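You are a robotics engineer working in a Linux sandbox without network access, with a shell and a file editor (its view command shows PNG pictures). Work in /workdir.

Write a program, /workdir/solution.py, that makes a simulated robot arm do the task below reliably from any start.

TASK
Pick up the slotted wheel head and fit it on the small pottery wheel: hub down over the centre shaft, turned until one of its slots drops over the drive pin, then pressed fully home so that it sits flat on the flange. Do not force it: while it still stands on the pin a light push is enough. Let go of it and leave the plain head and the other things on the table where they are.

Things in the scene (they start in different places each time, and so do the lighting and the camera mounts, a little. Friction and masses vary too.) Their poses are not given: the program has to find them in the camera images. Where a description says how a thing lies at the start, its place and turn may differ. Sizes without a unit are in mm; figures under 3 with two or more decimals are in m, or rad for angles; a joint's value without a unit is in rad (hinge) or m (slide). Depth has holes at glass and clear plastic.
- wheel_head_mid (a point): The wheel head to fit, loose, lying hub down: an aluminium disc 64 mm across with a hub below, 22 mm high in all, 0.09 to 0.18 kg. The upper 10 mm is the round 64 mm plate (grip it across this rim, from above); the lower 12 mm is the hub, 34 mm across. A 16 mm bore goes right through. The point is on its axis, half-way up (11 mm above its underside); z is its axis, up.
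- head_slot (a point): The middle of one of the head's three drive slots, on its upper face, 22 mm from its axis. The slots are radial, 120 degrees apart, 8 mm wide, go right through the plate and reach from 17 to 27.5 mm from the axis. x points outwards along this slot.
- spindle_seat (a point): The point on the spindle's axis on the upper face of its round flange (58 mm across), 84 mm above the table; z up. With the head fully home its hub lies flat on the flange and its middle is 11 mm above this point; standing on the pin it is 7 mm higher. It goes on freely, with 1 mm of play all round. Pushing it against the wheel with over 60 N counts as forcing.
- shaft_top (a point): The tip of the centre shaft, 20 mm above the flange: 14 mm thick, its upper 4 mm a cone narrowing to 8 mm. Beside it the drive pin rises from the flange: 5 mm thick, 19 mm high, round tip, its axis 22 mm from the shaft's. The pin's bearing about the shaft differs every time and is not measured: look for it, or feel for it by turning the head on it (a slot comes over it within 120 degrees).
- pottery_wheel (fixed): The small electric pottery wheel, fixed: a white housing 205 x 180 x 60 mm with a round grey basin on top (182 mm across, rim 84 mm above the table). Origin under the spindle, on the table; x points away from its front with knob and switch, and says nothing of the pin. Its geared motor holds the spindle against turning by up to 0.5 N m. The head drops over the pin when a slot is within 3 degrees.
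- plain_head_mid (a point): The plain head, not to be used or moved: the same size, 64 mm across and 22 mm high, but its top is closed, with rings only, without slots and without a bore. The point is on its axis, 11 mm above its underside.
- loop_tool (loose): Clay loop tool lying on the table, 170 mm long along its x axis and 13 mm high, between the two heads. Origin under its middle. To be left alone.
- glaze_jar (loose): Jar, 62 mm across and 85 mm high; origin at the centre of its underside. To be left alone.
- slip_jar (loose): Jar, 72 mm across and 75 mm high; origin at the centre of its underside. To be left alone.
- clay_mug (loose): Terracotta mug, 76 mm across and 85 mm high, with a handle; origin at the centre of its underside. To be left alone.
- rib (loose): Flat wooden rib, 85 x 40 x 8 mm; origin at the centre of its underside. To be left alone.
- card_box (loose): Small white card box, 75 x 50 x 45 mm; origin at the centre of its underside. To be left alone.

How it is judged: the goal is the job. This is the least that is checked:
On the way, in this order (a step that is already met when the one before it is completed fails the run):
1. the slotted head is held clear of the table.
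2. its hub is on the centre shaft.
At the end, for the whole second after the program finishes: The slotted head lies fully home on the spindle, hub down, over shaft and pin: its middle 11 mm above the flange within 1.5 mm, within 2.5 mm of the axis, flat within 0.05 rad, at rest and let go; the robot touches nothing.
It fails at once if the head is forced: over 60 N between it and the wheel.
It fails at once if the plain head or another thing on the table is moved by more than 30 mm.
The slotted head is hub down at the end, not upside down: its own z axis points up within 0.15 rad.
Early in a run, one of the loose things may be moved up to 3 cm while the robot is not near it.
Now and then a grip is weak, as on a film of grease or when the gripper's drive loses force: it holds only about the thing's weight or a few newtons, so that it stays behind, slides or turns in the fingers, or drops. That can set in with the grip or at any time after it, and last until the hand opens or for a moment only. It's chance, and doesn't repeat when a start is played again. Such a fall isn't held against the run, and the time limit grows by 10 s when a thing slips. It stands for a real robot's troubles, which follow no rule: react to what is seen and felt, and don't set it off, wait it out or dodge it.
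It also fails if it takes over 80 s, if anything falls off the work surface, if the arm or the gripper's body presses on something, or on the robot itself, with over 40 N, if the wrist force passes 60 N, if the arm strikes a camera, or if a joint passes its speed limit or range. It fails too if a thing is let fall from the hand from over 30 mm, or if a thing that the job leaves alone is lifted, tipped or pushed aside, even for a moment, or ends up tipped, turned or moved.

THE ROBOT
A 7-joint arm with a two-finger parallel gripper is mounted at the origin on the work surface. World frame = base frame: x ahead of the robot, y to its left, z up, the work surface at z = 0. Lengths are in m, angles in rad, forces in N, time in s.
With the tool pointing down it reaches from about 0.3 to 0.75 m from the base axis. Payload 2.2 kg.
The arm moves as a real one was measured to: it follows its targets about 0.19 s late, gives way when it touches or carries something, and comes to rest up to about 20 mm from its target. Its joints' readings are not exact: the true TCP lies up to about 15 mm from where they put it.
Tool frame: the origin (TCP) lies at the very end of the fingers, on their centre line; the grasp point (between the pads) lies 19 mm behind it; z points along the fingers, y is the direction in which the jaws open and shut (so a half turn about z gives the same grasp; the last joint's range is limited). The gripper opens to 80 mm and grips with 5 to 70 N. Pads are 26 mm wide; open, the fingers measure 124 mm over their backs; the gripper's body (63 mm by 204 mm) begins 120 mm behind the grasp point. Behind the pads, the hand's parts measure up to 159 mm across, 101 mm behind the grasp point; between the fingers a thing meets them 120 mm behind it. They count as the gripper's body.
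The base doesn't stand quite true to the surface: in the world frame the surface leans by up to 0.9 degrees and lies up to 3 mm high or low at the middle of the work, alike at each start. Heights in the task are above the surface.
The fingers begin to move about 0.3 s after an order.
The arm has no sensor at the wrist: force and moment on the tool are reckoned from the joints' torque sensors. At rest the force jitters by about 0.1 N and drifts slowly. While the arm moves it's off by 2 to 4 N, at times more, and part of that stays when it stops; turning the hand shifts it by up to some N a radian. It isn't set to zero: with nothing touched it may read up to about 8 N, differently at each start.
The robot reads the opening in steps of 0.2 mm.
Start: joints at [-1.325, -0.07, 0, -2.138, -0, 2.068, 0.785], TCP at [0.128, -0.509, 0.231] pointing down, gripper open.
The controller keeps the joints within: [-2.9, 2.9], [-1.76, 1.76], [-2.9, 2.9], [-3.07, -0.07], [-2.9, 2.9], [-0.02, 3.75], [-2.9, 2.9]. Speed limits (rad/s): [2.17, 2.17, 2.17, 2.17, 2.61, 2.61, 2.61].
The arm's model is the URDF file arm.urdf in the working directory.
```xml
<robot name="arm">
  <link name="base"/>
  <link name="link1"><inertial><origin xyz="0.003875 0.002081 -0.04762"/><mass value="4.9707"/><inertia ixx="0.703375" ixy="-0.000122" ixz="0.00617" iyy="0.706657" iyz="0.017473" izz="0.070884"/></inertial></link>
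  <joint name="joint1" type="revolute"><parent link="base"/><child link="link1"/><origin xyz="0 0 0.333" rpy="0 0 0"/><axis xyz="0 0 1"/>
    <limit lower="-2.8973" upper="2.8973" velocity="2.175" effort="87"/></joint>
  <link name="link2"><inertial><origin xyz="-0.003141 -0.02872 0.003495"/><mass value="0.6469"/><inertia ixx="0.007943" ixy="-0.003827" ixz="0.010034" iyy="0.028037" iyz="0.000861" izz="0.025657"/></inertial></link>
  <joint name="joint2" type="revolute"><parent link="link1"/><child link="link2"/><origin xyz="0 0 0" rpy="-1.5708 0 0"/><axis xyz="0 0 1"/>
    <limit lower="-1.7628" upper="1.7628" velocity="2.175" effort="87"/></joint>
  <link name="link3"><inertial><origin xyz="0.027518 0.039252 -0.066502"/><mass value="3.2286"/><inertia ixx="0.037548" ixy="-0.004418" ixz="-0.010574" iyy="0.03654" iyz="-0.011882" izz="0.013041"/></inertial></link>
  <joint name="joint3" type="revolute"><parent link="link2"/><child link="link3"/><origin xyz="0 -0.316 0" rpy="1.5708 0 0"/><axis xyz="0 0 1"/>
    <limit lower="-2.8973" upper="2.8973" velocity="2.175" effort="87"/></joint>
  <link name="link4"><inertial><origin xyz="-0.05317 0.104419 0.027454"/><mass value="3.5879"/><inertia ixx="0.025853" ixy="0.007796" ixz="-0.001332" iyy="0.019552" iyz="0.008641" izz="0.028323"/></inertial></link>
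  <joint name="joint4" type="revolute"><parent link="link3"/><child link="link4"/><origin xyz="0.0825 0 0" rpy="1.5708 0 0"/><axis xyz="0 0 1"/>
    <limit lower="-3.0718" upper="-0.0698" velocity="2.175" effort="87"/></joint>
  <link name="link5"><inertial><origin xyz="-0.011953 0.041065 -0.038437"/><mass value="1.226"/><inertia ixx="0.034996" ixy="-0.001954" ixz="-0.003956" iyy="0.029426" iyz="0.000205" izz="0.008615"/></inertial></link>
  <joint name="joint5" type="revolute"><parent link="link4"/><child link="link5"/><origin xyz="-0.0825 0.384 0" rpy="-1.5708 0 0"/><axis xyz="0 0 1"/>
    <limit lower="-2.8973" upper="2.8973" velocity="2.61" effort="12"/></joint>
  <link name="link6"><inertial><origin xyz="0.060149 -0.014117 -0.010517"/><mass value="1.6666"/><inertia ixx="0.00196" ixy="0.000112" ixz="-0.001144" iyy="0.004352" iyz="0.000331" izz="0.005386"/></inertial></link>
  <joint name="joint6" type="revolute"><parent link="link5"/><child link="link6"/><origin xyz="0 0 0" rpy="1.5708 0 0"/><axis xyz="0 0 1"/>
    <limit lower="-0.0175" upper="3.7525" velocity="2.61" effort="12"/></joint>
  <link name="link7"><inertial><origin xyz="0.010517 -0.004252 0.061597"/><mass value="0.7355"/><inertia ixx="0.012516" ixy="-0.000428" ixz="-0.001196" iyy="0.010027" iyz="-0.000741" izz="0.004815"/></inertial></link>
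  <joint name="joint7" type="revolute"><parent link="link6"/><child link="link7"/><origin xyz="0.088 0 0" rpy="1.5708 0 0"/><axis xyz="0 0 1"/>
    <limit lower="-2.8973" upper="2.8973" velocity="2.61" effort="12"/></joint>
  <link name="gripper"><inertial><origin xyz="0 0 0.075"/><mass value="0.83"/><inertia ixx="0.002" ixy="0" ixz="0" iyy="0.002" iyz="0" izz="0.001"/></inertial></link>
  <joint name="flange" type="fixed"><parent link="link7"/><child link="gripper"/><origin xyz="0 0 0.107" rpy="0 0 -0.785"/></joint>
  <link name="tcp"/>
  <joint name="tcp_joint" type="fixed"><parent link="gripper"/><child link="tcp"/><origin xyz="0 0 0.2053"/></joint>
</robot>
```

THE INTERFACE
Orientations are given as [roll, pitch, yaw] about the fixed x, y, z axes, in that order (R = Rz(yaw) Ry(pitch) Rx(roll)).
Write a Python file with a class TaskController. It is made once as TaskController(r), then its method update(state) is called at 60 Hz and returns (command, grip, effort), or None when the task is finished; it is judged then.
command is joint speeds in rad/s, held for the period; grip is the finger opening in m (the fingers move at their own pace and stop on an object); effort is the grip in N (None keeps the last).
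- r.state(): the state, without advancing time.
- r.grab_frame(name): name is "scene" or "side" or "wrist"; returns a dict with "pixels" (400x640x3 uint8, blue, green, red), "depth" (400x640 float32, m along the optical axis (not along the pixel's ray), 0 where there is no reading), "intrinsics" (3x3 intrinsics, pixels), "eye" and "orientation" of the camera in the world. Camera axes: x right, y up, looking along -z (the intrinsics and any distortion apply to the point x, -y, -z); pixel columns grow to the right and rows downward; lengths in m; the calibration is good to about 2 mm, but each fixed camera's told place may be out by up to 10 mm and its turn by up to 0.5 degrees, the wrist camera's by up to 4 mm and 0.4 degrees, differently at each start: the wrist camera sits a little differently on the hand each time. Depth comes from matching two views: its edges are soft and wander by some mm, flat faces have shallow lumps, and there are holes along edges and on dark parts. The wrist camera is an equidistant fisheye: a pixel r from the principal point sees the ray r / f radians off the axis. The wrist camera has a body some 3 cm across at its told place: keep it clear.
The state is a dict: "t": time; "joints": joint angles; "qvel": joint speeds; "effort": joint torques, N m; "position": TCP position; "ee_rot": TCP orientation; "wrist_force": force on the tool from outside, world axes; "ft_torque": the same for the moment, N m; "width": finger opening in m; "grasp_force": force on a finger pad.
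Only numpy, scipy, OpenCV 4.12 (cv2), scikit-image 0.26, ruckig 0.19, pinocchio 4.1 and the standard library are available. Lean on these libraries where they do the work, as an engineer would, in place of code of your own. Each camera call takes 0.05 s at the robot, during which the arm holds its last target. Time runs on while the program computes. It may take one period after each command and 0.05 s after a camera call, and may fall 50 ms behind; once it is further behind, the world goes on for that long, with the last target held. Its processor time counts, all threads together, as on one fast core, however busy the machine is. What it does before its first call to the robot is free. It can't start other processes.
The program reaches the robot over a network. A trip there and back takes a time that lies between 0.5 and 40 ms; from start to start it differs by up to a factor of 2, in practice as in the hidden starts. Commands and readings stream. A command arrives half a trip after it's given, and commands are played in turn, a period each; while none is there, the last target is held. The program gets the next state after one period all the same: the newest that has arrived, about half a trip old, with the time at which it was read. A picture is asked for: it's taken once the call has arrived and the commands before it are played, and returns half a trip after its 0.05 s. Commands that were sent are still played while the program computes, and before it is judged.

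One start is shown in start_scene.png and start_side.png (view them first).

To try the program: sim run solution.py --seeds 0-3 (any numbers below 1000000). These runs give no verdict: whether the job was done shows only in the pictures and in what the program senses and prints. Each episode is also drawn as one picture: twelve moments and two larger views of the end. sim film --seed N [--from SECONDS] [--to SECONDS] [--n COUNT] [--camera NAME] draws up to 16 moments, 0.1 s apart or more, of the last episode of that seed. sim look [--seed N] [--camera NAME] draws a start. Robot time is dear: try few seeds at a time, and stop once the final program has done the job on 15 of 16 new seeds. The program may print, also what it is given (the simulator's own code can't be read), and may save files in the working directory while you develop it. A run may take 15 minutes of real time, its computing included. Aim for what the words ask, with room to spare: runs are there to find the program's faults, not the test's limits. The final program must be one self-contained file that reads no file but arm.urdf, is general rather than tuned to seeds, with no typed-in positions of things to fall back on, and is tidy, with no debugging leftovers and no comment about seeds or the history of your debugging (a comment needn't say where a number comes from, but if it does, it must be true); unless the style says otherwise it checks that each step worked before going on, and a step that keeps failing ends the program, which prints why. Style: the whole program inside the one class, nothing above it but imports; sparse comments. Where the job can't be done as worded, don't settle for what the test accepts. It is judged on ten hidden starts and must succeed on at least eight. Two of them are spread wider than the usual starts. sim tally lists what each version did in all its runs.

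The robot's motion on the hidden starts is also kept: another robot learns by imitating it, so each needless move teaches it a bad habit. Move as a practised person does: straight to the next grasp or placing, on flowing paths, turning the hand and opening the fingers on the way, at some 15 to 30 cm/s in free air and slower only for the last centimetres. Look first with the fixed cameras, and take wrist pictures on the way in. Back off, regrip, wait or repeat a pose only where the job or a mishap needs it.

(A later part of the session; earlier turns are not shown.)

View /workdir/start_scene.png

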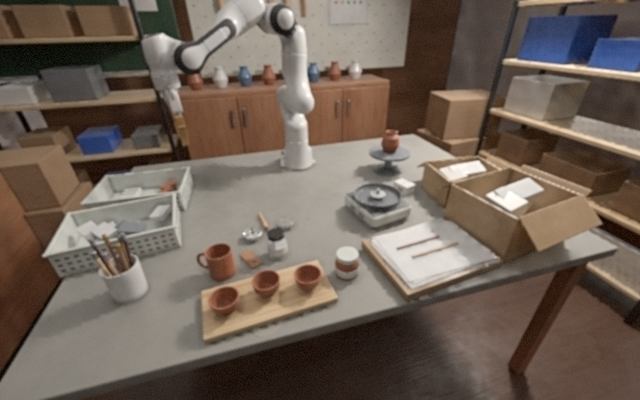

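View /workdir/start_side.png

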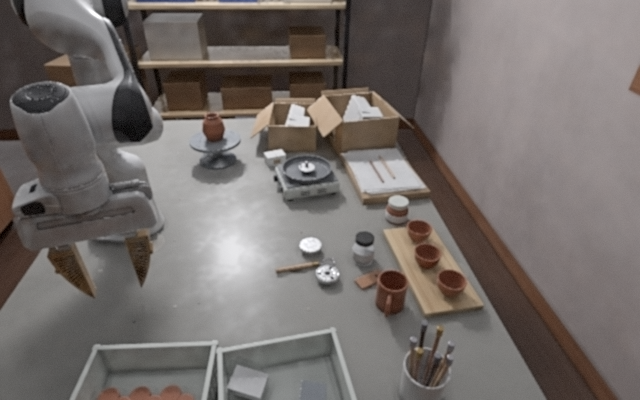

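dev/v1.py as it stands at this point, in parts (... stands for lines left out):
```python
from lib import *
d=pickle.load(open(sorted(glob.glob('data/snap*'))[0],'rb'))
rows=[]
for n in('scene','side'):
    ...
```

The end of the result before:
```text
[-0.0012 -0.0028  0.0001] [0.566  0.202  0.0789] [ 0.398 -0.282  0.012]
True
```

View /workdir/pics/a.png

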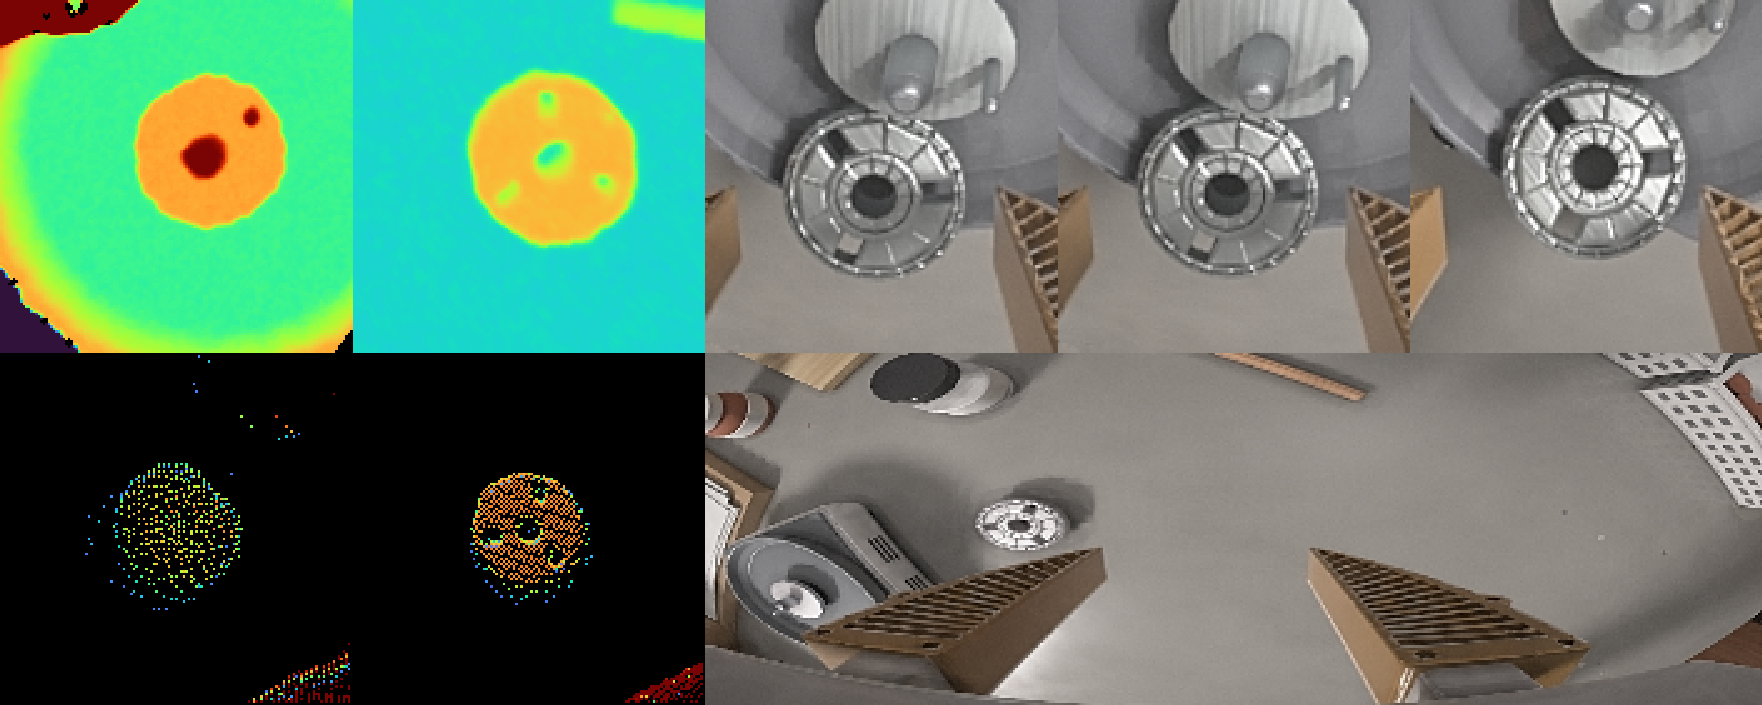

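```bash
cd /workdir; cat > solution.py <<'E'
from types import SimpleNamespace

import cv2
import numpy as np
import pinocchio as pin
from ruckig import ControlInterface, InputParameter, Ruckig, Trajectory
from scipy import ndimage
from scipy.optimize import least_squares
from scipy.signal import fftconvolve
from scipy.spatial.transform import Rotation


class TaskController:
    """Fits the slotted head on the pottery wheel.

    A hand pose is [x, y, z, tilt x, tilt y, yaw]. The planned pose is a sum of
    straight strokes that overlap in time, so that moves and corrections blend.
    A head or the flange is located by the centre and normal of its upper face.
    """

    class Mishap(Exception):
        """A step went wrong in a way that a new grasp can mend."""

    class GiveUp(Exception):
        """The job can't be finished."""

    DT, TIME_LIMIT = 1 / 60, 76.0
    HEAD_R, HEAD_H, FLANGE_R, FLANGE_H, SHAFT_H = 0.032, 0.022, 0.029, 0.084, 0.020
    PIN_ORBIT, SLOT_PITCH = 0.022, 2 * np.pi / 3
    OPEN, EMPTY, GRIP_FORCE, GRIP_DEPTH = 0.08, 0.052, 30.0, 0.0175
    SPEED, TURN_ARM, REACH = 0.28, 0.18, 0.78
    HOVER = 0.042  # of the hub over the flange while travelling
    PUSH = 0.010  # of the plan beyond the stopped hand: some 6 N with this soft arm
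    HOME_GAP = 0.0015

    # The arm's servo, as fitted to its logged motion.
    LAG = 0.105
    JOINT_K, JOINT_D = np.diag([40, 30, 50, 25, 35, 25, 10.0]), np.diag([4, 6, 5, 5, 3, 2, 1.0])
    HAND_K, HAND_D = np.repeat([390, 15.0], 3), np.repeat([34, 2.0], 3)
    FRICTION = np.array([0.88, 1.0, 0.87, 0.72, 0.89, 0.73, 0.33])
    MOVED_JOINTS = [0, 1, 3, 4, 5, 6]

    GRID, GRID_ORIGIN, GRID_SHAPE = 0.004, np.array([0.2, -0.6]), (170, 300)

    def __init__(self, r):
        self.r = r
        cv2.setNumThreads(1)
        self.model = pin.buildModelFromUrdf("arm.urdf")
        self.data = self.model.createData()
        self.tcp_frame, self.wrist_frame = self.model.getFrameId("tcp"), self.model.getFrameId("gripper")
        self.ruckig = Ruckig(1)
        self.state = self.target = self.q_ref = self.origin = self.goal = None
        self.strokes, self.lead, self.compliant = [], 0.0, False
        self.bias, self.friction = np.zeros(7), np.zeros(7)
        self.grip, self.holding, self.holds, self.rest = self.OPEN, False, [], None
        self.rays, self.mount, self.shifts = {}, None, None
        self.up, self.spindle, self.floor_depth, self.pin_votes = np.array([0, 0, 1.0]), None, np.nan, 0j
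        self.job = self.run()

    def update(self, state):
        self.state = state
        if self.target is None:
            self.target, self.q_ref = np.array(state["joints"]), np.array(state["joints"])
            self.origin = self.coords(*self.hand(), state["ee_rot"][2])
            self.goal = self.origin.copy()
        try:
            if self.now > self.TIME_LIMIT:
                raise self.GiveUp("out of time")
            next(self.job)
        except StopIteration:
            return None
        except self.GiveUp as why:
            print(f"Giving up: {why}.")
            return None
        return self.servo(), self.grip, self.GRIP_FORCE

    # ------------------------------------------------------------------ the job

    def run(self):
        self.calibrate_mount()
        candidates = self.survey()
        yield
        for tries_left in range(5, -1, -1):
            try:
                head = yield from self.pick(candidates)
                if not self.on_shaft(head):
                    yield from self.carry(head)
                yield from self.seat()
                yield from self.release()
                print("The slotted head is home.")
                return
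            except self.Mishap as why:
                if not tries_left:
                    raise self.GiveUp(f"{why}, at the sixth try") from None
                print(f"{self.now:.1f} s: {why}.")
            candidates = yield from self.recover()

    def pick(self, candidates):
        for candidate in candidates:
            head = yield from self.approach(candidate)
            if head:
                break
        else:
            raise self.Mishap("the slotted head is not where it was expected")
        drop = self.goal[2] - head.centre[2]
        arrival = self.move(self.grasp_pose(head, self.goal[5]), 0.2)
        if drop > 0.07:
            yield from self.wait(arrival - 0.65)
            found = self.find_head((yield from self.look()), head.centre, 0.05)
            if found and np.linalg.norm(found.centre - head.centre) > 0.008:
                raise self.Mishap("the head has moved")
            if found:
                head.centre, head.slot = found.centre, found.slot
                self.move(self.grasp_pose(head, self.goal[5]), until=arrival - 0.2)

        def blocked():
            return self.error()[2] < -0.006

        yield from self.wait(self.plan_end() - 0.2, blocked)
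        if blocked() and self.state["position"][2] > head.centre[2] - 0.009:
            raise self.Mishap("the fingers landed on something")
        self.grip, self.rest = 0.0, self.goal.copy()
        firm = yield from self.wait(self.now + 1, lambda: self.state["grasp_force"] > self.GRIP_FORCE / 2)
        if not firm or not self.EMPTY < self.state["width"] < 2 * self.HEAD_R + 0.003:
            raise self.Mishap(f"poor grasp ({self.state['width'] * 1e3:.0f} mm, {self.state['grasp_force']:.0f} N)")
        self.holding, self.holds = True, []
        self.note_hold(head, *self.hand())
        return head

    def approach(self, head):
        """Moves above a candidate, looking on the way. Returns it, measured, if it is the slotted head."""
        yaw = self.grasp_yaw(head, np.clip(self.goal[5], 0.0, np.pi / 2))
        height = max(self.travel_z() - head.centre[2] + self.GRIP_DEPTH, 0.05)
        if np.linalg.norm(head.centre[:2] - self.goal[:2]) < 0.025:
            height = np.clip(self.goal[2] - head.centre[2] + self.GRIP_DEPTH, 0.04, height)
        elif self.goal[2] < self.travel_z() - 0.015:
            yield from self.wait(self.move(np.r_[self.goal[:2], self.travel_z(), self.goal[3:]]) - 0.35)
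        arrival = self.move(self.grasp_pose(head, yaw, height))
        for before in (1.15, 0.72, 0.3, -0.1):
            if before > 1 and arrival - self.now < before:
                continue
            yield from self.wait(arrival - before)
            view = yield from self.look()
            found = self.find_head(view, head.centre, 0.06)
            if found:
                head = found
                head.clutter = self.obstacles(view, head)
                yaw = self.grasp_yaw(head, yaw)
                arrival = self.move(self.grasp_pose(head, yaw, height), until=arrival)
                if before < 1:
                    yield from self.wait(arrival - (0.6 if height > 0.09 else 0.25))
                    return head
        return None

    def carry(self, head):
        start, grasped = self.goal.copy(), self.hold()
        top = self.travel_z()
        near = head.clutter[np.linalg.norm(head.clutter[:, :2] - start[:2], axis=1) < 0.1, 2]
        clear = min(max(near.max(initial=0) - 0.03, start[2] + 0.025), top - 0.015)
        risen = self.move(np.r_[start[:2], top, start[3:]])
        yield from self.wait(risen + 0.5, lambda: self.state["position"][2] > start[2] + 0.008)
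        self.check_hold((yield from self.look()))
        if self.hold().centre[2] > grasped.centre[2] + 0.005:
            raise self.Mishap("the head slides in the fingers")
        yield from self.wait(risen + 0.5, lambda: self.state["position"][2] > clear)

        way, sightings = self.spindle[:2] - start[:2], 0
        if np.linalg.norm(way) > 0.13:
            # The camera leads, so that the head doesn't hide the spindle.
            yaw = self.reachable_yaw(self.bearing(way) - 0.3, self.spindle)
            arrival = self.move(np.r_[self.spindle[:2], top, self.tilt(self.up), yaw])
            for distance in (0.19, 0.13, 0.085):
                yield from self.wait(arrival, lambda: self.spindle_distance() < distance and self.in_view(self.spindle))
                view = yield from self.look()
                self.check_hold(view)
                if self.find_spindle(view):
                    sightings += 1
                    arrival = self.move(self.seat_pose(self.HOVER), until=arrival)
        if sightings < 2:
            yield from self.view_spindle()

    def view_spindle(self):
        """Looks at the spindle afresh from beside it, then moves the head above it."""
        self.pin_votes = 0j
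        pose = self.seat_pose(self.HOVER)
        pose[:2] -= 0.065 * np.array([np.cos(pose[5]), np.sin(pose[5])])
        arrival, sightings = self.move(pose), 0
        for moment in (arrival - 0.2, arrival):
            yield from self.wait(moment)
            view = yield from self.look()
            self.check_hold(view)
            sightings += self.find_spindle(view)
        if not sightings:
            raise self.Mishap("the spindle and its pin can't be made out")
        self.move(self.seat_pose(self.HOVER))

    def seat(self):
        for _ in range(3):
            if self.seat_height() > self.SHAFT_H:
                above = self.plan_end()
                yield from self.wait(above - 0.45)
                self.move(self.seat_pose(self.SHAFT_H + 0.004), 0.06)
                yield from self.wait(max(above - 0.1, self.plan_end() - 0.25))
                yield from self.wait(self.now + 1, self.lined_up)
            gap = yield from self.press()
            if self.HOME_GAP < gap < 0.011:
                print(f"{self.now:.1f} s: the head stands on the pin, turning it.")
                yield from self.feel_for_slot()
                gap = yield from self.press()
            if gap < self.HOME_GAP:
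                return
            print(f"{self.now:.1f} s: the head stands {gap * 1e3:.0f} mm high, lifting it off.")
            risen = self.move(self.seat_pose(self.HOVER), 0.1)
            yield from self.wait(risen - 0.3)
            self.compliant = False
            yield from self.view_spindle()
        raise self.GiveUp("the head won't go on the spindle")

    def press(self):
        """Pushes down lightly until the head stops. Returns how far it then is from home."""
        def stopped():
            return self.error()[2] < -self.PUSH

        end = self.move(self.seat_pose(-self.PUSH - 0.002), 0.04)
        yield from self.wait(end, lambda: self.seat_height() < self.SHAFT_H + 0.001 or stopped())
        self.compliant = True
        yield from self.wait(end + self.LAG, stopped)
        self.halt()
        yield from self.wait(self.now + 1, lambda: abs(self.climb_rate()) < 0.004)
        view = yield from self.look()
        return self.gap(view, self.check_hold(view))

    def feel_for_slot(self):
        """Turns the head on the pin, a little both ways first, until it drops."""
        level, height = self.state["position"][2], self.seat_height() - self.PUSH
        for twist in (0.14, -0.3, self.SLOT_PITCH - 0.25):
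            end = self.move(self.seat_pose(height, twist), 0.08)
            if (yield from self.wait(end + self.LAG, lambda: self.state["position"][2] < level - 0.003)):
                self.halt()
                break
        self.pin_votes = np.exp(1j * self.bearing(self.hand()[1] @ self.hold().slot))

    def release(self):
        yield from self.let_go()
        end = self.move(self.goal + np.r_[0.06 * self.up, 0, 0, 0])
        yield from self.wait(end - 0.1)
        view = yield from self.look()
        head = self.find_head(view, self.spindle + self.HEAD_H * self.up, 0.03)
        if not (head and self.on_shaft(head) and self.gap(view, head) < self.HOME_GAP):
            raise self.Mishap("the head is not home after letting go")
        yield from self.wait(end + self.LAG)

    def let_go(self):
        """Opens the fingers and eases off any push meanwhile."""
        self.holding, self.grip = False, self.OPEN
        if self.compliant:
            self.move(self.coords(*self.hand(), self.goal[5]), until=self.now + 0.4)
        if not (yield from self.wait(self.now + 2, lambda: self.state["width"] > 2 * self.HEAD_R + 0.007)):
            raise self.GiveUp("the fingers don't open")
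        self.compliant = False

    def recover(self):
        """Sets down what is still held, opens the hand and returns the places where the head may lie."""
        place = self.hand()[0]
        self.halt()
        self.holding = False
        if self.grip < self.OPEN:
            held = self.state["width"] > self.EMPTY or self.state["grasp_force"] > 5
            if held and not self.compliant and np.linalg.norm(self.goal[:3] - self.rest[:3]) > 0.005:
                yield from self.put_back()
                place = self.hand()[0]
            yield from self.let_go()
        here = self.goal.copy()
        high = np.r_[here[:2], max(here[2], self.travel_z()), here[3:]]
        back = np.r_[place[:2] - 0.08 * np.array([np.cos(here[5]), np.sin(here[5])]), high[2] + 0.08, 0, 0, here[5]]
        for pose in (here, high, back):
            if pose is high and high[2] < here[2] + 0.03:
                continue
            yield from self.wait(self.move(pose) - 0.2)
            view = yield from self.look()
            head = self.find_head(view, place, 0.35)
            if head:
                head.clutter = self.obstacles(view, head)
                return [head]
        candidates = self.survey()
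        yield
        return candidates

    def put_back(self):
        if np.linalg.norm(self.goal[:2] - self.rest[:2]) > 0.02:
            yield from self.wait(self.move(np.r_[self.rest[:2], self.travel_z(), self.rest[3:]]) - 0.3)
        if self.goal[2] > self.rest[2] + 0.02:
            yield from self.wait(self.move(self.rest + [0, 0, 0.02, 0, 0, 0], 0.2) - 0.25)
        self.compliant = True
        yield from self.wait(self.move(self.rest, 0.05), lambda: self.error()[2] < -self.PUSH)
        self.halt()

    # ------------------------------------------------------ grasping and fitting

    def travel_z(self):
        return self.spindle[2] + self.HOVER + self.HEAD_H - self.GRIP_DEPTH

    def grasp_pose(self, head, yaw, height=0.0):
        normal = self.up if head.normal @ self.up > np.cos(0.06) else head.normal
        return np.r_[head.centre + (height - self.GRIP_DEPTH) * normal, self.tilt(normal), yaw]

    def grasp_yaw(self, head, wanted):
        """The hand's turn, near the wanted one, that leaves the open fingers room beside the head."""
        local = (head.clutter - head.centre) @ self.axes(head.normal)
        local = local[(np.hypot(local[:, 0], local[:, 1]) < 0.1) & (local[:, 2] > 0.0035 - self.HEAD_H)]
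        x, y, z = local[::1 + len(local) // 2000].T[..., None]
        yaws = self.reachable_yaw(wanted + np.radians(np.arange(-90, 91, 5)), head.centre)
        over_tips = np.maximum(z + self.GRIP_DEPTH, 0)
        sideways = np.abs(x * np.cos(yaws) + y * np.sin(yaws)) - 0.013
        behind = np.abs(x * np.sin(yaws) - y * np.cos(yaws)) - np.minimum(0.045 + 0.35 * over_tips, 0.07)
        room = np.hypot(np.maximum(sideways, 0), np.maximum(behind, 0))
        room = np.where(room > 0, room, -over_tips)
        room = np.sort(np.vstack([room, np.ones((3, len(yaws)))]), axis=0)[2]
        return yaws[np.argmax(np.minimum(room, 0.016) - 0.005 * np.abs(yaws - wanted))]

    def reachable_yaw(self, yaw, place):
        return np.clip(yaw, self.bearing(place) - 1.8, self.bearing(place) + 3.3)

    def note_hold(self, head, position, turn):
        """Adds a sighting of the head in the hand; the earlier ones are dropped if it has shifted."""
        new = SimpleNamespace(centre=(head.centre - position) @ turn, normal=head.normal @ turn, slot=head.slot @ turn)
        if self.holds:
            old = self.hold()
            twist = np.angle(np.exp(3j * (self.bearing(new.slot) - self.bearing(old.slot)))) / 3
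            if (np.linalg.norm(new.centre - old.centre) > 0.001 or abs(twist) > 0.05
                    or new.normal @ old.normal < np.cos(0.03)):
                self.holds = []
        self.holds.append(new)

    def hold(self):
        """The head's pose in the tool frame."""
        axes = self.axes(-np.mean([h.normal for h in self.holds], axis=0))
        phase = np.angle(sum(np.exp(3j * self.bearing(h.slot @ axes)) for h in self.holds)) / 3
        return SimpleNamespace(centre=np.mean([h.centre for h in self.holds], axis=0), normal=-axes[:, 2],
                               slot=axes @ [np.cos(phase), np.sin(phase), 0])

    def check_hold(self, view):
        hold = self.hold()
        expected = view.position + view.turn @ hold.centre
        head = self.measure_head(view, expected, view.turn @ hold.normal) or self.find_head(view, expected, 0.04)
        if not head or np.linalg.norm(head.centre - expected) > 0.025:
            raise self.Mishap("the head is not seen in the hand")
        self.note_hold(head, view.position, view.turn)
        return head

    def seat_pose(self, height, twist=0.0):
        """The hand's pose that holds the head this high above home, with the nearest slot over the pin."""
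        hold = self.hold()
        in_hand = np.column_stack([hold.slot, np.cross(hold.normal, hold.slot), hold.normal])
        slot = self.bearing(self.rotation(self.goal) @ hold.slot)
        if self.pin_votes:
            slot += np.angle(self.pin_votes ** 3 * np.exp(-3j * slot)) / 3
        turn = self.axes(self.up) @ Rotation.from_euler("z", slot + twist).as_matrix() @ in_hand.T
        position = self.spindle + (self.HEAD_H + height) * self.up - turn @ hold.centre
        return self.coords(position, turn, self.goal[5])

    def seat_height(self):
        position, turn = self.hand()
        return (position + turn @ self.hold().centre - self.spindle) @ self.up - self.HEAD_H

    def spindle_distance(self):
        return np.linalg.norm(self.spindle[:2] - self.state["position"][:2])

    def lined_up(self):
        error = self.error()
        return np.linalg.norm(error[:2]) < 0.0015 and abs(error[5]) < 0.02

    def on_shaft(self, head):
        offset = (head.centre - self.spindle) @ self.axes(self.up)
        return np.hypot(*offset[:2]) < 0.008 and offset[2] < self.HEAD_H + 0.011

    # ------------------------------------------------------------- fixed cameras

    def survey(self):
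        """Returns the head-shaped discs on the table, the plainest bore first. The first call also finds the wheel."""
        views = [self.capture(name) for name in ("side", "scene")]
        for view in views:
            points = view.cloud[(view.cloud[..., 0] > self.GRID_ORIGIN[0]) & (np.abs(view.cloud[..., 2]) < 0.14)]
            view.table = self.table_plane(points[::10])
            if view.table is None:
                raise self.GiveUp("a fixed camera doesn't see the table")
            points[:, 2] -= points[:, :2] @ view.table[:2] + view.table[2]
            view.points = points[points[:, 2] > -0.02]
        table = np.mean([view.table for view in views], axis=0)
        if self.spindle is None:
            wheels = np.array([self.peaks(self.share(view.points, 0.072, 0.095, 0.078, 0.092)
                                          * self.share(view.points, 0.055, 0.075, 0.035, 0.07), 1)[0, :2] for view in views])
            centre = wheels.mean(axis=0)
            self.shifts = np.c_[centre - wheels, [0, 0]]
            if np.abs(self.shifts).max() > 0.025:
                raise self.GiveUp("the fixed cameras don't agree on where the wheel is")
            self.spindle = np.r_[centre, table @ np.r_[centre, 1] + self.FLANGE_H]

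        points = np.vstack([view.points + shift for view, shift in zip(views, self.shifts)])
        discs = self.peaks(self.share(points, 0.015, 0.028, 0, 0.026) * self.share(points, -0.02, 0.014, 0.04, 0.052), 5)
        discs = discs[np.hypot(discs[:, 0], discs[:, 1]) < self.REACH]
        discs = discs[discs[:, 2] > max(0.35, 0.6 * discs[:, 2].max(initial=0)), :2]
        if not len(discs):
            raise self.GiveUp("no wheel head in sight")
        points = points[points[:, 2] > 0.007]
        points[:, 2] += points[:, :2] @ table[:2] + table[2]
        heads = [SimpleNamespace(centre=np.r_[xy, table @ np.r_[xy, 1] + self.HEAD_H], normal=self.up,
                                 clutter=points[np.linalg.norm(points[:, :2] - xy, axis=1) > self.HEAD_R + 0.025],
                                 bore=sum(self.bore_contrast(v, xy - s[:2]) for v, s in zip(views, self.shifts)))
                 for xy in discs]
        return sorted(heads, key=lambda head: -head.bore)

    def share(self, points, low, high, inner, outer):
        """For each grid cell, the share of the points in a ring about it that lie between two heights."""
        cells = np.floor((points[:, :2] - self.GRID_ORIGIN) / self.GRID).astype(int)
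        inside = np.all((cells >= 0) & (cells < self.GRID_SHAPE), axis=1)
        index, z = np.ravel_multi_index(cells[inside].T, self.GRID_SHAPE), points[inside, 2]
        kernel = self.ring(inner / self.GRID, outer / self.GRID)
        counts = [np.bincount(i, minlength=np.prod(self.GRID_SHAPE)) for i in (index[(z > low) & (z < high)], index)]
        hits, total = (fftconvolve(np.float32(c.reshape(self.GRID_SHAPE)), kernel, "same") for c in counts)
        return hits / (total + 0.05 * kernel.sum())

    def peaks(self, score, count):
        found = []
        for _ in range(count):
            _, best, _, (j, i) = cv2.minMaxLoc(score)
            found.append([*(self.GRID_ORIGIN + self.GRID * np.array([i + 0.5, j + 0.5])), best])
            cv2.circle(score, (j, i), round(2 * self.HEAD_R / self.GRID), 0, -1)
        return np.array(found)

    def bore_contrast(self, view, xy):
        centre = np.r_[xy, view.table @ np.r_[xy, 1] + self.HEAD_H]
        patch = self.rectify(view, np.float32(cv2.cvtColor(view.pixels, cv2.COLOR_BGR2GRAY)), centre, self.up, 20)
        middle = patch[10:31, 10:31][self.ring(0, 10) > 0]
        return np.nan_to_num(1 - middle.min() / (np.median(patch[self.ring(0, 20) > 0]) + 1))

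    # -------------------------------------------------------------- wrist camera

    def calibrate_mount(self):
        """Takes the camera's told mount at rest and corrects it by where the open fingers appear."""
        view = self.capture("wrist")
        position, turn = self.hand()
        points = (view.cloud[ndimage.binary_erosion(view.depth < 0.2, iterations=2)] - position) @ turn
        points = points[(np.abs(points[:, 0]) < 0.025) & (np.abs(points[:, 1]) < 0.07) & (points[:, 2] > -0.05)]
        errors = []
        for side in (1, -1):
            finger = points[points[:, 1] * side > 0.03] * [1, side, 1]
            if len(finger) < 200:
                raise self.GiveUp("the wrist camera doesn't see the open fingers")
            front = np.percentile(finger[:, 0], 85)
            face = finger[(finger[:, 0] < front - 0.003) & (finger[:, 0] > front - 0.015) & (finger[:, 1] < 0.047)]
            inner = np.percentile(face[:, 1], 50, method="nearest")
            tip = np.percentile(face[np.abs(face[:, 1] - inner) < 0.001, 2], 98)
            errors.append([front - 0.0122, side * inner, tip + 0.0107])
        self.mount = SimpleNamespace(turn=turn.T @ view.axes, place=(view.eye - position) @ turn,
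                                     error=np.clip(np.mean(errors, axis=0), -0.005, 0.005), intrinsics=view.intrinsics)

    def look(self):
        # The target stands still during a camera call; running ahead first evens that out.
        for lead in (0.012, 0.024, 0.036):
            self.lead = lead
            yield
        view = self.capture("wrist")
        self.lead = 0.0
        view.turn = view.axes @ self.mount.turn.T
        view.position = view.eye - view.turn @ (self.mount.place - self.mount.error)
        sample = view.cloud[::8, ::8].reshape(-1, 3)
        table = self.table_plane(sample[np.linalg.norm(sample - view.eye, axis=1) < 0.6])
        if table is not None:
            self.up = np.r_[-table[:2], 1] / np.linalg.norm(np.r_[table[:2], 1])
            if np.isnan(self.floor_depth):
                self.spindle[2] = table @ np.r_[self.spindle[:2], 1] + self.FLANGE_H
        return view

    def in_view(self, point):
        position, turn = self.hand()
        u, v = self.project(SimpleNamespace(eye=position + turn @ self.mount.place, axes=turn @ self.mount.turn,
                                            intrinsics=self.mount.intrinsics, fisheye=True), point)
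        return 70 < u < 570 and 30 < v < 190

    def obstacles(self, view, head):
        """The points seen, without the hand, the head and the smeared depth along their edges."""
        cloud = view.cloud[::2, ::2]
        x, y, z = np.abs(cv2.transform(cloud, np.c_[view.turn.T, -view.position @ view.turn - [0, 0, 0.002]])).transpose(2, 0, 1)
        above_tips = cv2.transform(cloud, np.c_[view.turn.T, -view.position @ view.turn])[..., 2] < 0.002
        hand = above_tips & ((x < 0.02) & (y < 0.09) | (z > 0.11))
        keep = np.isfinite(x) & (cv2.dilate(np.uint8(hand), np.ones((7, 7))) == 0)
        points = cloud[keep & (np.abs(cloud[..., :2] - np.float32(head.centre[:2])).max(axis=2) < 0.13)]
        rays = points - view.eye
        crossing = view.eye + rays * ((head.centre - view.eye) @ head.normal / (rays @ head.normal))[:, None]
        aside = np.linalg.norm(np.cross(points - head.centre, head.normal), axis=1) > self.HEAD_R + 0.005
        return points[aside & (np.linalg.norm(crossing - head.centre, axis=1) > self.HEAD_R + 0.005)]

    def find_head(self, view, near, reach):
        """Tries each small flat patch within reach of a place as part of the slotted head's face."""
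        within = np.linalg.norm(view.cloud[::4, ::4] - np.float32(near), axis=2) < reach + 0.05
        x, y, w, h = 4 * np.array(cv2.boundingRect(np.uint8(within)))
        if min(w, h) < 16:
            return None
        cloud = cv2.GaussianBlur(view.cloud[y:y + h, x:x + w], (3, 3), 0)
        normals = np.cross(np.gradient(cloud, axis=0), np.gradient(cloud, axis=1))
        areas = np.nan_to_num(np.linalg.norm(normals, axis=2))
        _, labels, stats, _ = cv2.connectedComponentsWithStats(np.uint8(normals[..., 2] > 0.65 * areas), connectivity=4)
        sizes = np.bincount(labels.ravel(), areas.ravel())
        patches = [cloud[labels == k] for k in np.flatnonzero((sizes > 3e-4) & (sizes < 4e-3) & (stats[:, -1] > 80)) if k]
        for patch in sorted(patches, key=lambda p: np.linalg.norm(p.mean(axis=0) - near)):
            middle, normal = patch.mean(axis=0), np.linalg.eigh(np.cov(patch.T))[1][:, 0]
            if np.linalg.norm(middle - near) < reach + self.HEAD_R:
                head = self.measure_head(view, middle, normal * np.sign(normal[2]))
                if head and np.linalg.norm(head.centre - near) < reach:
                    return head
        return None

    def measure_head(self, view, centre, normal):
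        head = self.fit_disc(view, centre, normal, self.HEAD_R)
        if not head:
            return None
        height = head.relief[..., 2]
        seen = (np.abs(head.radius - self.PIN_ORBIT) < 0.004) & (height < 0.004)
        slots = np.sum(np.clip(-height[seen] / 0.005, 0, 1) * np.exp(3j * head.angle[seen])) / max(seen.sum(), 1)
        bore = np.mean(height[head.radius < 0.007] < -0.003)
        if abs(slots) < (0.015 if bore > 0.3 else 0.05):
            return None
        if np.mean(height[np.abs(head.radius - 0.0125) < 0.003] > 0.007) > 0.7:
            raise self.GiveUp("the head lies upside down")
        head.slot = self.axes(head.normal) @ [np.cos(np.angle(slots) / 3), np.sin(np.angle(slots) / 3), 0]
        return head

    def find_spindle(self, view):
        """Updates the flange's place and the pin's bearing."""
        around = self.relief(view, self.spindle, self.up, 45, 2)[..., 2]
        level = around[np.abs(around) < 0.008]
        if level.size < 120:
            return False
        flange = self.fit_disc(view, self.spindle + np.median(level) * self.up, self.up, self.FLANGE_R)
        if not flange:
            return False
        points = self.relief(view, flange.centre, self.up, 48).reshape(-1, 3)
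        radius = np.hypot(points[:, 0], points[:, 1])
        raised = (points[:, 2] > 0.009) & (points[:, 2] < 0.023)
        drive = points[raised & (np.abs(radius - self.PIN_ORBIT) < 0.005), :2]
        if len(drive) >= 5:
            drive = drive[np.linalg.norm(drive - np.median(drive, axis=0), axis=1) < 0.006]
        if np.sum(raised & (radius < 0.009)) < 40 or len(drive) < 5:
            return False
        self.spindle = flange.centre
        self.floor_depth = self.over_floor(view, flange.centre)
        self.pin_votes += np.exp(1j * self.bearing(drive.mean(axis=0))) / np.sum((view.eye - flange.centre) ** 2) ** 2
        return True

    def over_floor(self, view, point):
        """The height of a point on the spindle's axis over the basin's floor."""
        below = (point - self.spindle) @ self.up + 0.02
        points = self.relief(view, point - below * self.up, self.up, 70, 2)
        floor = (np.abs(np.hypot(points[..., 0], points[..., 1]) - 0.055) < 0.013) & (np.abs(points[..., 2]) < 0.008)
        return below - np.median(points[floor, 2]) if floor.sum() > 100 else np.nan

    def gap(self, view, head):
        """The gap between hub and flange, measured against the basin's floor in the same picture."""
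        gap = self.over_floor(view, head.centre) - self.floor_depth - self.HEAD_H
        return gap if np.isfinite(gap) else (head.centre - self.spindle) @ self.up - self.HEAD_H

    def fit_disc(self, view, centre, normal, radius):
        """Fits a free-standing flat disc near the given plane; what stands in front of it is ignored."""
        size = round(radius * 1e3)
        height = self.relief(view, centre, normal, 70, 2)[..., 2]
        top, low = np.float32(np.abs(height) < 0.004), np.float32(height < -0.006)
        score = (fftconvolve(top, self.ring(0, size / 2), "same")
                 + fftconvolve(low - top, self.ring(size / 2, size / 2 + 3), "same"))
        centre = centre + self.axes(normal)[:, :2] @ (2 * np.array(cv2.minMaxLoc(score)[3]) - 70) * 1e-3
        for band in (0.004, 0.0015):
            points = self.relief(view, centre, normal, size)
            face = points[(self.ring(0, size) > 0) & (np.abs(points[..., 2]) < band)]
            if len(face) < 900:
                return None
            plane, axes = self.fit_plane(face, (band, 0.0015, 0.001)), self.axes(normal)
            centre, normal = centre + plane[2] * axes[:, 2], self.axes(axes @ np.r_[-plane[:2], 1])[:, 2]

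        points = self.relief(view, centre, normal, size + 8)
        top = np.abs(points[..., 2]) < 0.002
        edge = top & ~ndimage.binary_erosion(top) & ~ndimage.binary_dilation(points[..., 2] > 0.003, iterations=3)
        edge, circle = points[edge][:, :2] * 1e3, np.array([0, 0, size - 1.0])
        for band in (3.5, 2.0):
            rim = edge[np.abs(np.linalg.norm(edge - circle[:2], axis=1) - circle[2]) < band]
            if len(rim) < 2.5 * size:
                return None
            fit = least_squares(lambda c: np.linalg.norm(rim - c[:2], axis=1) - c[2], circle, loss="soft_l1", ftol=1e-3)
            circle = fit.x
        if abs(circle[2] + 1 - size) > 1.8 or np.median(np.abs(fit.fun)) > 0.8:
            return None
        x, y = np.meshgrid(*(np.arange(-size - 8, size + 9) - c for c in circle[:2]))
        return SimpleNamespace(centre=centre + self.axes(normal)[:, :2] @ circle[:2] * 1e-3, normal=normal,
                               relief=points, radius=np.hypot(x, y) * 1e-3, angle=np.arctan2(y, x))

    # ------------------------------------------------------------ image geometry

    def capture(self, name):
        frame = self.r.grab_frame(name)
        self.state = self.r.state()
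        return self.decode(frame, name)

    def decode(self, frame, name):
        view = SimpleNamespace(pixels=frame["pixels"], intrinsics=frame["intrinsics"], fisheye=name == "wrist",
                               eye=frame["eye"], axes=Rotation.from_euler("xyz", frame["orientation"]).as_matrix())
        if view.fisheye and self.mount:
            view.eye = view.eye - view.axes @ self.mount.turn.T @ self.mount.error
        if name not in self.rays:
            (fx, _, cx), (_, fy, cy) = view.intrinsics[:2]
            v, u = np.indices(frame["depth"].shape)
            x, y = (u - cx) / fx, (cy - v) / fy
            off_axis = np.hypot(x, y) + 1e-9
            scale = np.tan(off_axis) / off_axis if view.fisheye else 1
            self.rays[name] = np.float32(np.dstack([x * scale, y * scale, -np.ones_like(x)]))
        view.depth = cv2.medianBlur(frame["depth"], 3)
        view.depth[view.depth == 0] = np.nan
        view.cloud = cv2.transform(self.rays[name] * view.depth[..., None], np.c_[view.axes, view.eye])
        return view

    @staticmethod
    def project(view, points):
        x, y, z = np.moveaxis((points - view.eye) @ view.axes, -1, 0)
        off_axis = np.hypot(x, y) + 1e-9
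        scale = np.arctan2(off_axis, -z) / off_axis if view.fisheye else -1 / z
        (fx, _, cx), (_, fy, cy) = view.intrinsics[:2]
        return np.float32(cx + fx * x * scale), np.float32(cy - fy * y * scale)

    def rectify(self, view, image, centre, normal, half, step=1):
        """Resamples an image on a square grid in the given plane; half width and step in mm."""
        axes, steps = self.axes(normal), np.arange(-half, half + 1, step) * 1e-3
        grid = centre + steps[None, :, None] * axes[:, 0] + steps[:, None, None] * axes[:, 1]
        return cv2.remap(image, *self.project(view, grid), cv2.INTER_LINEAR, borderValue=(np.nan,) * 3)

    def relief(self, view, centre, normal, half, step=1):
        """The surface points seen through such a grid, in the plane's own axes."""
        return (self.rectify(view, view.cloud, centre, normal, half, step) - centre) @ self.axes(normal)

    def table_plane(self, points):
        points = points[(np.abs(points[:, 2]) < 0.04) & (points[:, 0] < 0.8) & (np.abs(points[:, 1]) < 0.5)]
        return self.fit_plane(points, (0.015, 0.008, 0.005, 0.003, 0.002)) if len(points) > 300 else None

    @staticmethod
    def fit_plane(points, bands):
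        """z = a x + b y + c, refitted to the points within ever narrower bands."""
        design, z = np.c_[points[:, :2], np.ones(len(points))], points[:, 2]
        plane = np.array([0, 0, np.median(z)])
        for band in bands:
            keep = np.abs(design @ plane - z) < band
            plane = np.linalg.lstsq(design[keep], z[keep], rcond=None)[0]
        return plane

    @staticmethod
    def ring(inner, outer):
        n = int(outer)
        radius = np.hypot(*np.mgrid[-n:n + 1, -n:n + 1])
        return np.float32((radius >= inner) & (radius <= outer))

    # --------------------------------------------------------------------- poses

    @staticmethod
    def bearing(vector):
        return np.arctan2(vector[1], vector[0])

    @staticmethod
    def tilt(normal):
        sine = np.hypot(normal[0], normal[1]) + 1e-12
        return np.array([-normal[1], normal[0]]) * np.arctan2(sine, normal[2]) / sine

    def axes(self, normal):
        return pin.exp3(np.r_[self.tilt(normal), 0])

    @staticmethod
    def rotation(pose):
        return pin.exp3(np.r_[pose[3:5], 0]) @ pin.rpy.rpyToMatrix(np.pi, 0, pose[5])

    def coords(self, position, turn, near_yaw):
        yaw = self.bearing(turn[:, 0] @ self.axes(-turn[:, 2]))
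        return np.r_[position, self.tilt(-turn[:, 2]), near_yaw + np.angle(np.exp(1j * (yaw - near_yaw)))]

    def hand(self):
        return np.array(self.state["position"]), pin.rpy.rpyToMatrix(*self.state["ee_rot"])

    # -------------------------------------------------------------------- motion

    @property
    def now(self):
        return self.state["t"]

    def wait(self, deadline, done=lambda: False):
        """Runs until the deadline or until done(), watching the grip. Returns done()."""
        while self.now < deadline and not done():
            yield
            if self.holding and self.state["width"] < self.EMPTY:
                raise self.Mishap("the head slipped from the fingers")
        return done()

    def move(self, pose, speed=SPEED, until=0.0):
        """Adds a stroke from the last goal to this pose, lasting at least until the given time. Returns its end."""
        step, self.goal = pose - self.goal, pose.copy()
        length = self.length(step)
        request = InputParameter(1)
        request.target_position, request.max_velocity, request.min_acceleration = [length], [speed], [-0.4]
        return self.add_stroke(request, step / length, until)

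    def halt(self):
        """Cuts all strokes short and brakes."""
        velocity = self.planned(self.now)[1]
        for stroke in self.strokes:
            stroke.end = min(stroke.end, self.now)
        request = InputParameter(1)
        request.control_interface, request.current_velocity = ControlInterface.Velocity, [self.length(velocity)]
        self.goal = self.planned(self.add_stroke(request, velocity / self.length(velocity), 0.0))[0]

    def length(self, step):
        return max(np.linalg.norm(step[:3]), self.TURN_ARM * np.linalg.norm(step[3:]), 1e-6)

    def add_stroke(self, request, direction, until):
        request.max_acceleration, request.max_jerk = [0.8], [5.0]
        profile = Trajectory(1)
        self.ruckig.calculate(request, profile)
        end = max(self.now + profile.duration, until, self.now + self.DT)
        self.strokes.append(SimpleNamespace(start=self.now, end=end, profile=profile, direction=direction,
                                            pace=profile.duration / (end - self.now)))
        return end

    def plan_end(self):
        return max(stroke.end for stroke in self.strokes)

    def planned(self, t):
        """Pose, velocity and acceleration at a time."""
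        motion = np.zeros((3, 6))
        for stroke in self.strokes:
            if t >= stroke.start:
                along = np.ravel(stroke.profile.at_time((min(t, stroke.end) - stroke.start) * stroke.pace))
                rate = stroke.pace * (t < stroke.end)
                motion += np.outer(along * [1, rate, rate ** 2], stroke.direction)
        return self.origin + motion[0], motion[1], motion[2]

    def offset(self, pose, position, turn):
        return np.r_[pose[:3] - position, pin.log3(self.rotation(pose) @ turn.T)]

    def error(self):
        """From where the hand is to where it should be by now."""
        return self.offset(self.planned(self.now - self.LAG)[0], *self.hand())

    def climb_rate(self):
        return self.jacobian(np.array(self.state["joints"]), self.tcp_frame)[2] @ self.state["qvel"]

    def jacobian(self, q, frame):
        return pin.computeFrameJacobian(self.model, self.data, q, frame, pin.LOCAL_WORLD_ALIGNED)

    def servo(self):
        """Joint speeds that lead the soft arm's target so that it follows the plan in spite of its friction."""
        while self.strokes[1:] and self.strokes[0].end < self.now - 2 * self.LAG:
            old = self.strokes.pop(0)
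            self.origin = self.origin + old.direction * old.profile.at_time((old.end - old.start) * old.pace)[0][0]
        pose, velocity, acceleration = self.planned(self.now + self.lead)
        inverse = np.zeros((7, 6))
        for _ in range(2):
            jacobian = self.jacobian(self.q_ref, self.tcp_frame)
            inverse[self.MOVED_JOINTS] = np.linalg.inv(jacobian[:, self.MOVED_JOINTS])
            reached = pin.updateFramePlacement(self.model, self.data, self.tcp_frame)
            self.q_ref += inverse @ self.offset(pose, reached.translation, reached.rotation)
        jacobian = self.jacobian(self.q_ref, self.wrist_frame)
        stiffness = self.JOINT_K + jacobian.T * self.HAND_K @ jacobian
        damping = self.JOINT_D + jacobian.T * self.HAND_D @ jacobian
        speeds = inverse @ velocity
        error = np.zeros(7) if self.compliant else inverse @ self.error()

        gain = 4.0 / (1 + np.linalg.norm(speeds) / 0.4)
        self.bias = np.clip(self.bias + gain * self.DT * stiffness @ error, -3, 3)
        sliding = np.clip((speeds + 8.0 * error) / 0.012, -1, 1)
        self.friction += 0.4 * (0.9 * self.FRICTION * sliding - self.friction)
        inertia = pin.crba(self.model, self.data, self.q_ref)
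        torque = inertia @ inverse @ acceleration + damping @ speeds + self.friction + self.bias
        if self.holding:
            torque += 1.3 * jacobian[2]
        target = self.q_ref + 0.6 * error + np.linalg.solve(stiffness, torque)
        target = np.clip(target, self.model.lowerPositionLimit + 0.05, self.model.upperPositionLimit - 0.05)
        command = (target - self.target) / self.DT
        command /= max(1.0, np.max(np.abs(command) / (0.9 * self.model.velocityLimit)))
        self.target += command * self.DT
        return command
E
python - <<'E'
s=open('/workdir/solution.py').read()
a=s.index("        x, y, z = np.abs(cv2.transform(cloud");b=s.index("        keep = np.isfinite(x)")
s=s[:a]+"""        x, y, z = cv2.split(cv2.transform(cloud, np.c_[view.turn.T, -view.position @ view.turn]))
        hand = (z < 0.002) & (np.abs(x) < 0.02) & (np.abs(y) < 0.09) | (z < -0.11)
"""+s[b:]
open('/workdir/solution.py','w').write(s)
E
cat > dev/d1.py <<'E'
from rp import *
c,view,W,L=load('4653');H=c.survey();p=np.array([.409,-.29,.0237])
for i in range(len(W)):
    t=time.time();v=view(i);t1=time.time();h=c.find_head(v,p if i<3 else v.position,.06 if i<3 else .35);t2=time.time()
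    if h:h.clutter=c.obstacles(v,h);y=c.grasp_yaw(h,0 if i<3 else 1.)
    t3=time.time();c.pin_votes=0;k=c.find_spindle(v)
    print(i,'%.2f'%W[i]['st']['t'],np.diff([t,t1,t2,t3,time.time()]).round(3),h and (h.centre,h.normal,round(np.degrees(y))),k and (c.spindle,round(np.degrees(np.angle(c.pin_votes)),1)))
c,view,W,L=load('4660');H=c.survey();print(c.grasp_yaw(H[0],0))
for i in range(3):v=view(i);h=c.find_head(v,H[0].centre,.06);h.clutter=c.obstacles(v,h);print(c.grasp_yaw(h,0))
for fn in sorted(glob.glob('data/snap*')):
    r=R();r.d=pickle.load(open(fn,'rb'));c=TC(r);H=c.survey();k=H[0].clutter;print([(h.centre[:2],round(float(h.bore),2)) for h in H],np.degrees(c.grasp_yaw(H[0],0)),np.percentile(k[(k[:,1]<-.47)&(k[:,0]<.6)&(k[:,0]>.3),2],99))
E
python dev/d1.py | sed 's/array//g;s/np.float64//g'
```

```text
0 1.22 [0.005 0.007 0.    0.   ] None False
1 1.77 [0.005 0.017 0.01  0.001] (([ 0.4091, -0.2902,  0.0237]), ([-0.0203,  0.0062,  0.9998]), 0) False
2 2.44 [0.006 0.018 0.009 0.001] (([ 0.4101, -0.2887,  0.0236]), ([-0.0191,  0.0129,  0.9997]), 0) False
3 3.83 [0.005 0.034 0.009 0.001] (([ 0.4103, -0.2888,  0.0501]), ([-0.023 ,  0.0091,  0.9997]), 57) False
4 5.54 [0.005 0.038 0.008 0.013] (([0.5198, 0.0572, 0.1429]), ([-0.0067,  0.0014,  1.    ]), 57) (([0.58  , 0.189 , 0.0911]), (-42.2))
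5 5.75 [0.005 0.042 0.008 0.014] (([0.5386, 0.1152, 0.1431]), ([-0.0063,  0.0008,  1.    ]), 57) (([0.5803, 0.1901, 0.0913]), (-41.9))
6 5.90 [0.005 0.079 0.008 0.013] (([0.5488, 0.1474, 0.1431]), ([-0.0035,  0.0006,  1.    ]), 57) (([0.5807, 0.1905, 0.0913]), (-40.3))
7 6.65 [0.005 0.045 0.008 0.017] (([0.532 , 0.1547, 0.1414]), ([-0.0208, -0.0065,  0.9998]), 57) (([0.5805, 0.1912, 0.0916]), (-41.0))
8 6.85 [0.006 0.051 0.009 0.014] (([0.5266, 0.1472, 0.143 ]), ([-0.027 , -0.0066,  0.9996]), 57) (([0.5802, 0.1909, 0.0917]), (-39.6))
9 7.04 [0.006 0.048 0.008 0.015] (([0.5268, 0.1483, 0.1432]), ([-0.028 , -0.0066,  0.9996]), 57) (([0.5803, 0.191 , 0.0917]), (-39.5))
10 7.67 [0.005 0.047 0.011 0.012] (([0.5341, 0.1504, 0.0958]), ([0.1242, 0.1277, 0.984 ]), 82) (([0.5803, 0.191 , 0.0917]), (-40.3))
11 7.96 [0.005 0.046 0.011 0.013] (([0.534 , 0.1505, 0.0958]), ([0.1266, 0.1271, 0.9838]), 82) (([0.5801, 0.1912, 0.0916]), (-39.7))
12 9.54 [0.005 0.066 0.    0.013] None (([0.5807, 0.1914, 0.0907]), (-40.4))
13 10.12 [0.004 0.045 0.008 0.013] (([0.529 , 0.1474, 0.1405]), ([0.0078, 0.0252, 0.9997]), 57) (([0.5803, 0.191 , 0.0915]), (-41.1))
14 10.33 [0.005 0.048 0.011 0.014] (([0.5258, 0.1461, 0.1354]), ([-0.0264, -0.0111,  0.9996]), 57) (([0.5805, 0.1909, 0.0918]), (-40.0))
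15 10.53 [0.004 0.046 0.009 0.015] (([0.5278, 0.1478, 0.1383]), ([-0.0324, -0.0139,  0.9994]), 57) (([0.5803, 0.1911, 0.0917]), (-41.0))
16 11.19 [0.006 0.046 0.012 0.012] (([0.5335, 0.1508, 0.0982]), ([0.4067, 0.417 , 0.8129]), 62) (([0.5804, 0.191 , 0.0917]), (-40.2))
17 11.87 [0.004 0.064 0.    0.014] None (([0.5817, 0.1915, 0.0902]), (-40.4))
18 12.48 [0.004 0.022 0.    0.014] None (([0.5818, 0.1917, 0.0888]), (-39.4))
19 12.60 [0.005 0.022 0.    0.015] None (([0.5819, 0.1919, 0.0888]), (-40.2))
0.0
0.0
0.0
0.0
[(([ 0.494, -0.074]), 0.67), (([ 0.538, -0.41 ]), 0.08)] 0.0 0.0844398230859804
[(([ 0.402, -0.278]), 0.61), (([ 0.454, -0.162]), 0.13)] 0.0 0.07591923697046166
[(([ 0.43 , -0.114]), 0.71), (([ 0.534, -0.39 ]), 0.09)] 0.0 0.08782385340058434
[(([ 0.562, -0.406]), 1.1), (([ 0.538, -0.202]), 0.05)] 29.999999999999996 0.07693044664177164
[(([ 0.434, -0.234]), 0.79), (([ 0.53 , -0.322]), 0.04)] 0.0 0.08575612495718787
[(([ 0.562, -0.194]), 0.99), (([ 0.502, -0.406]), 0.08)] 0.0 0.07754278509710334
[(([ 0.55 , -0.306]), 1.02), (([ 0.506, -0.13 ]), 0.13)] -25.0 0.08209762854904024
[(([ 0.522, -0.322]), 1.12), (([ 0.494, -0.178]), 0.05)] -25.0 0.08475547052935316
[(([ 0.45, -0.19]), 0.6), (([ 0.51 , -0.394]), 0.1)] 0.0 0.08015789894801674
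[(([ 0.382, -0.266]), 0.73), (([ 0.482, -0.15 ]), 0.15)] 0.0 0.07695210790445135
```

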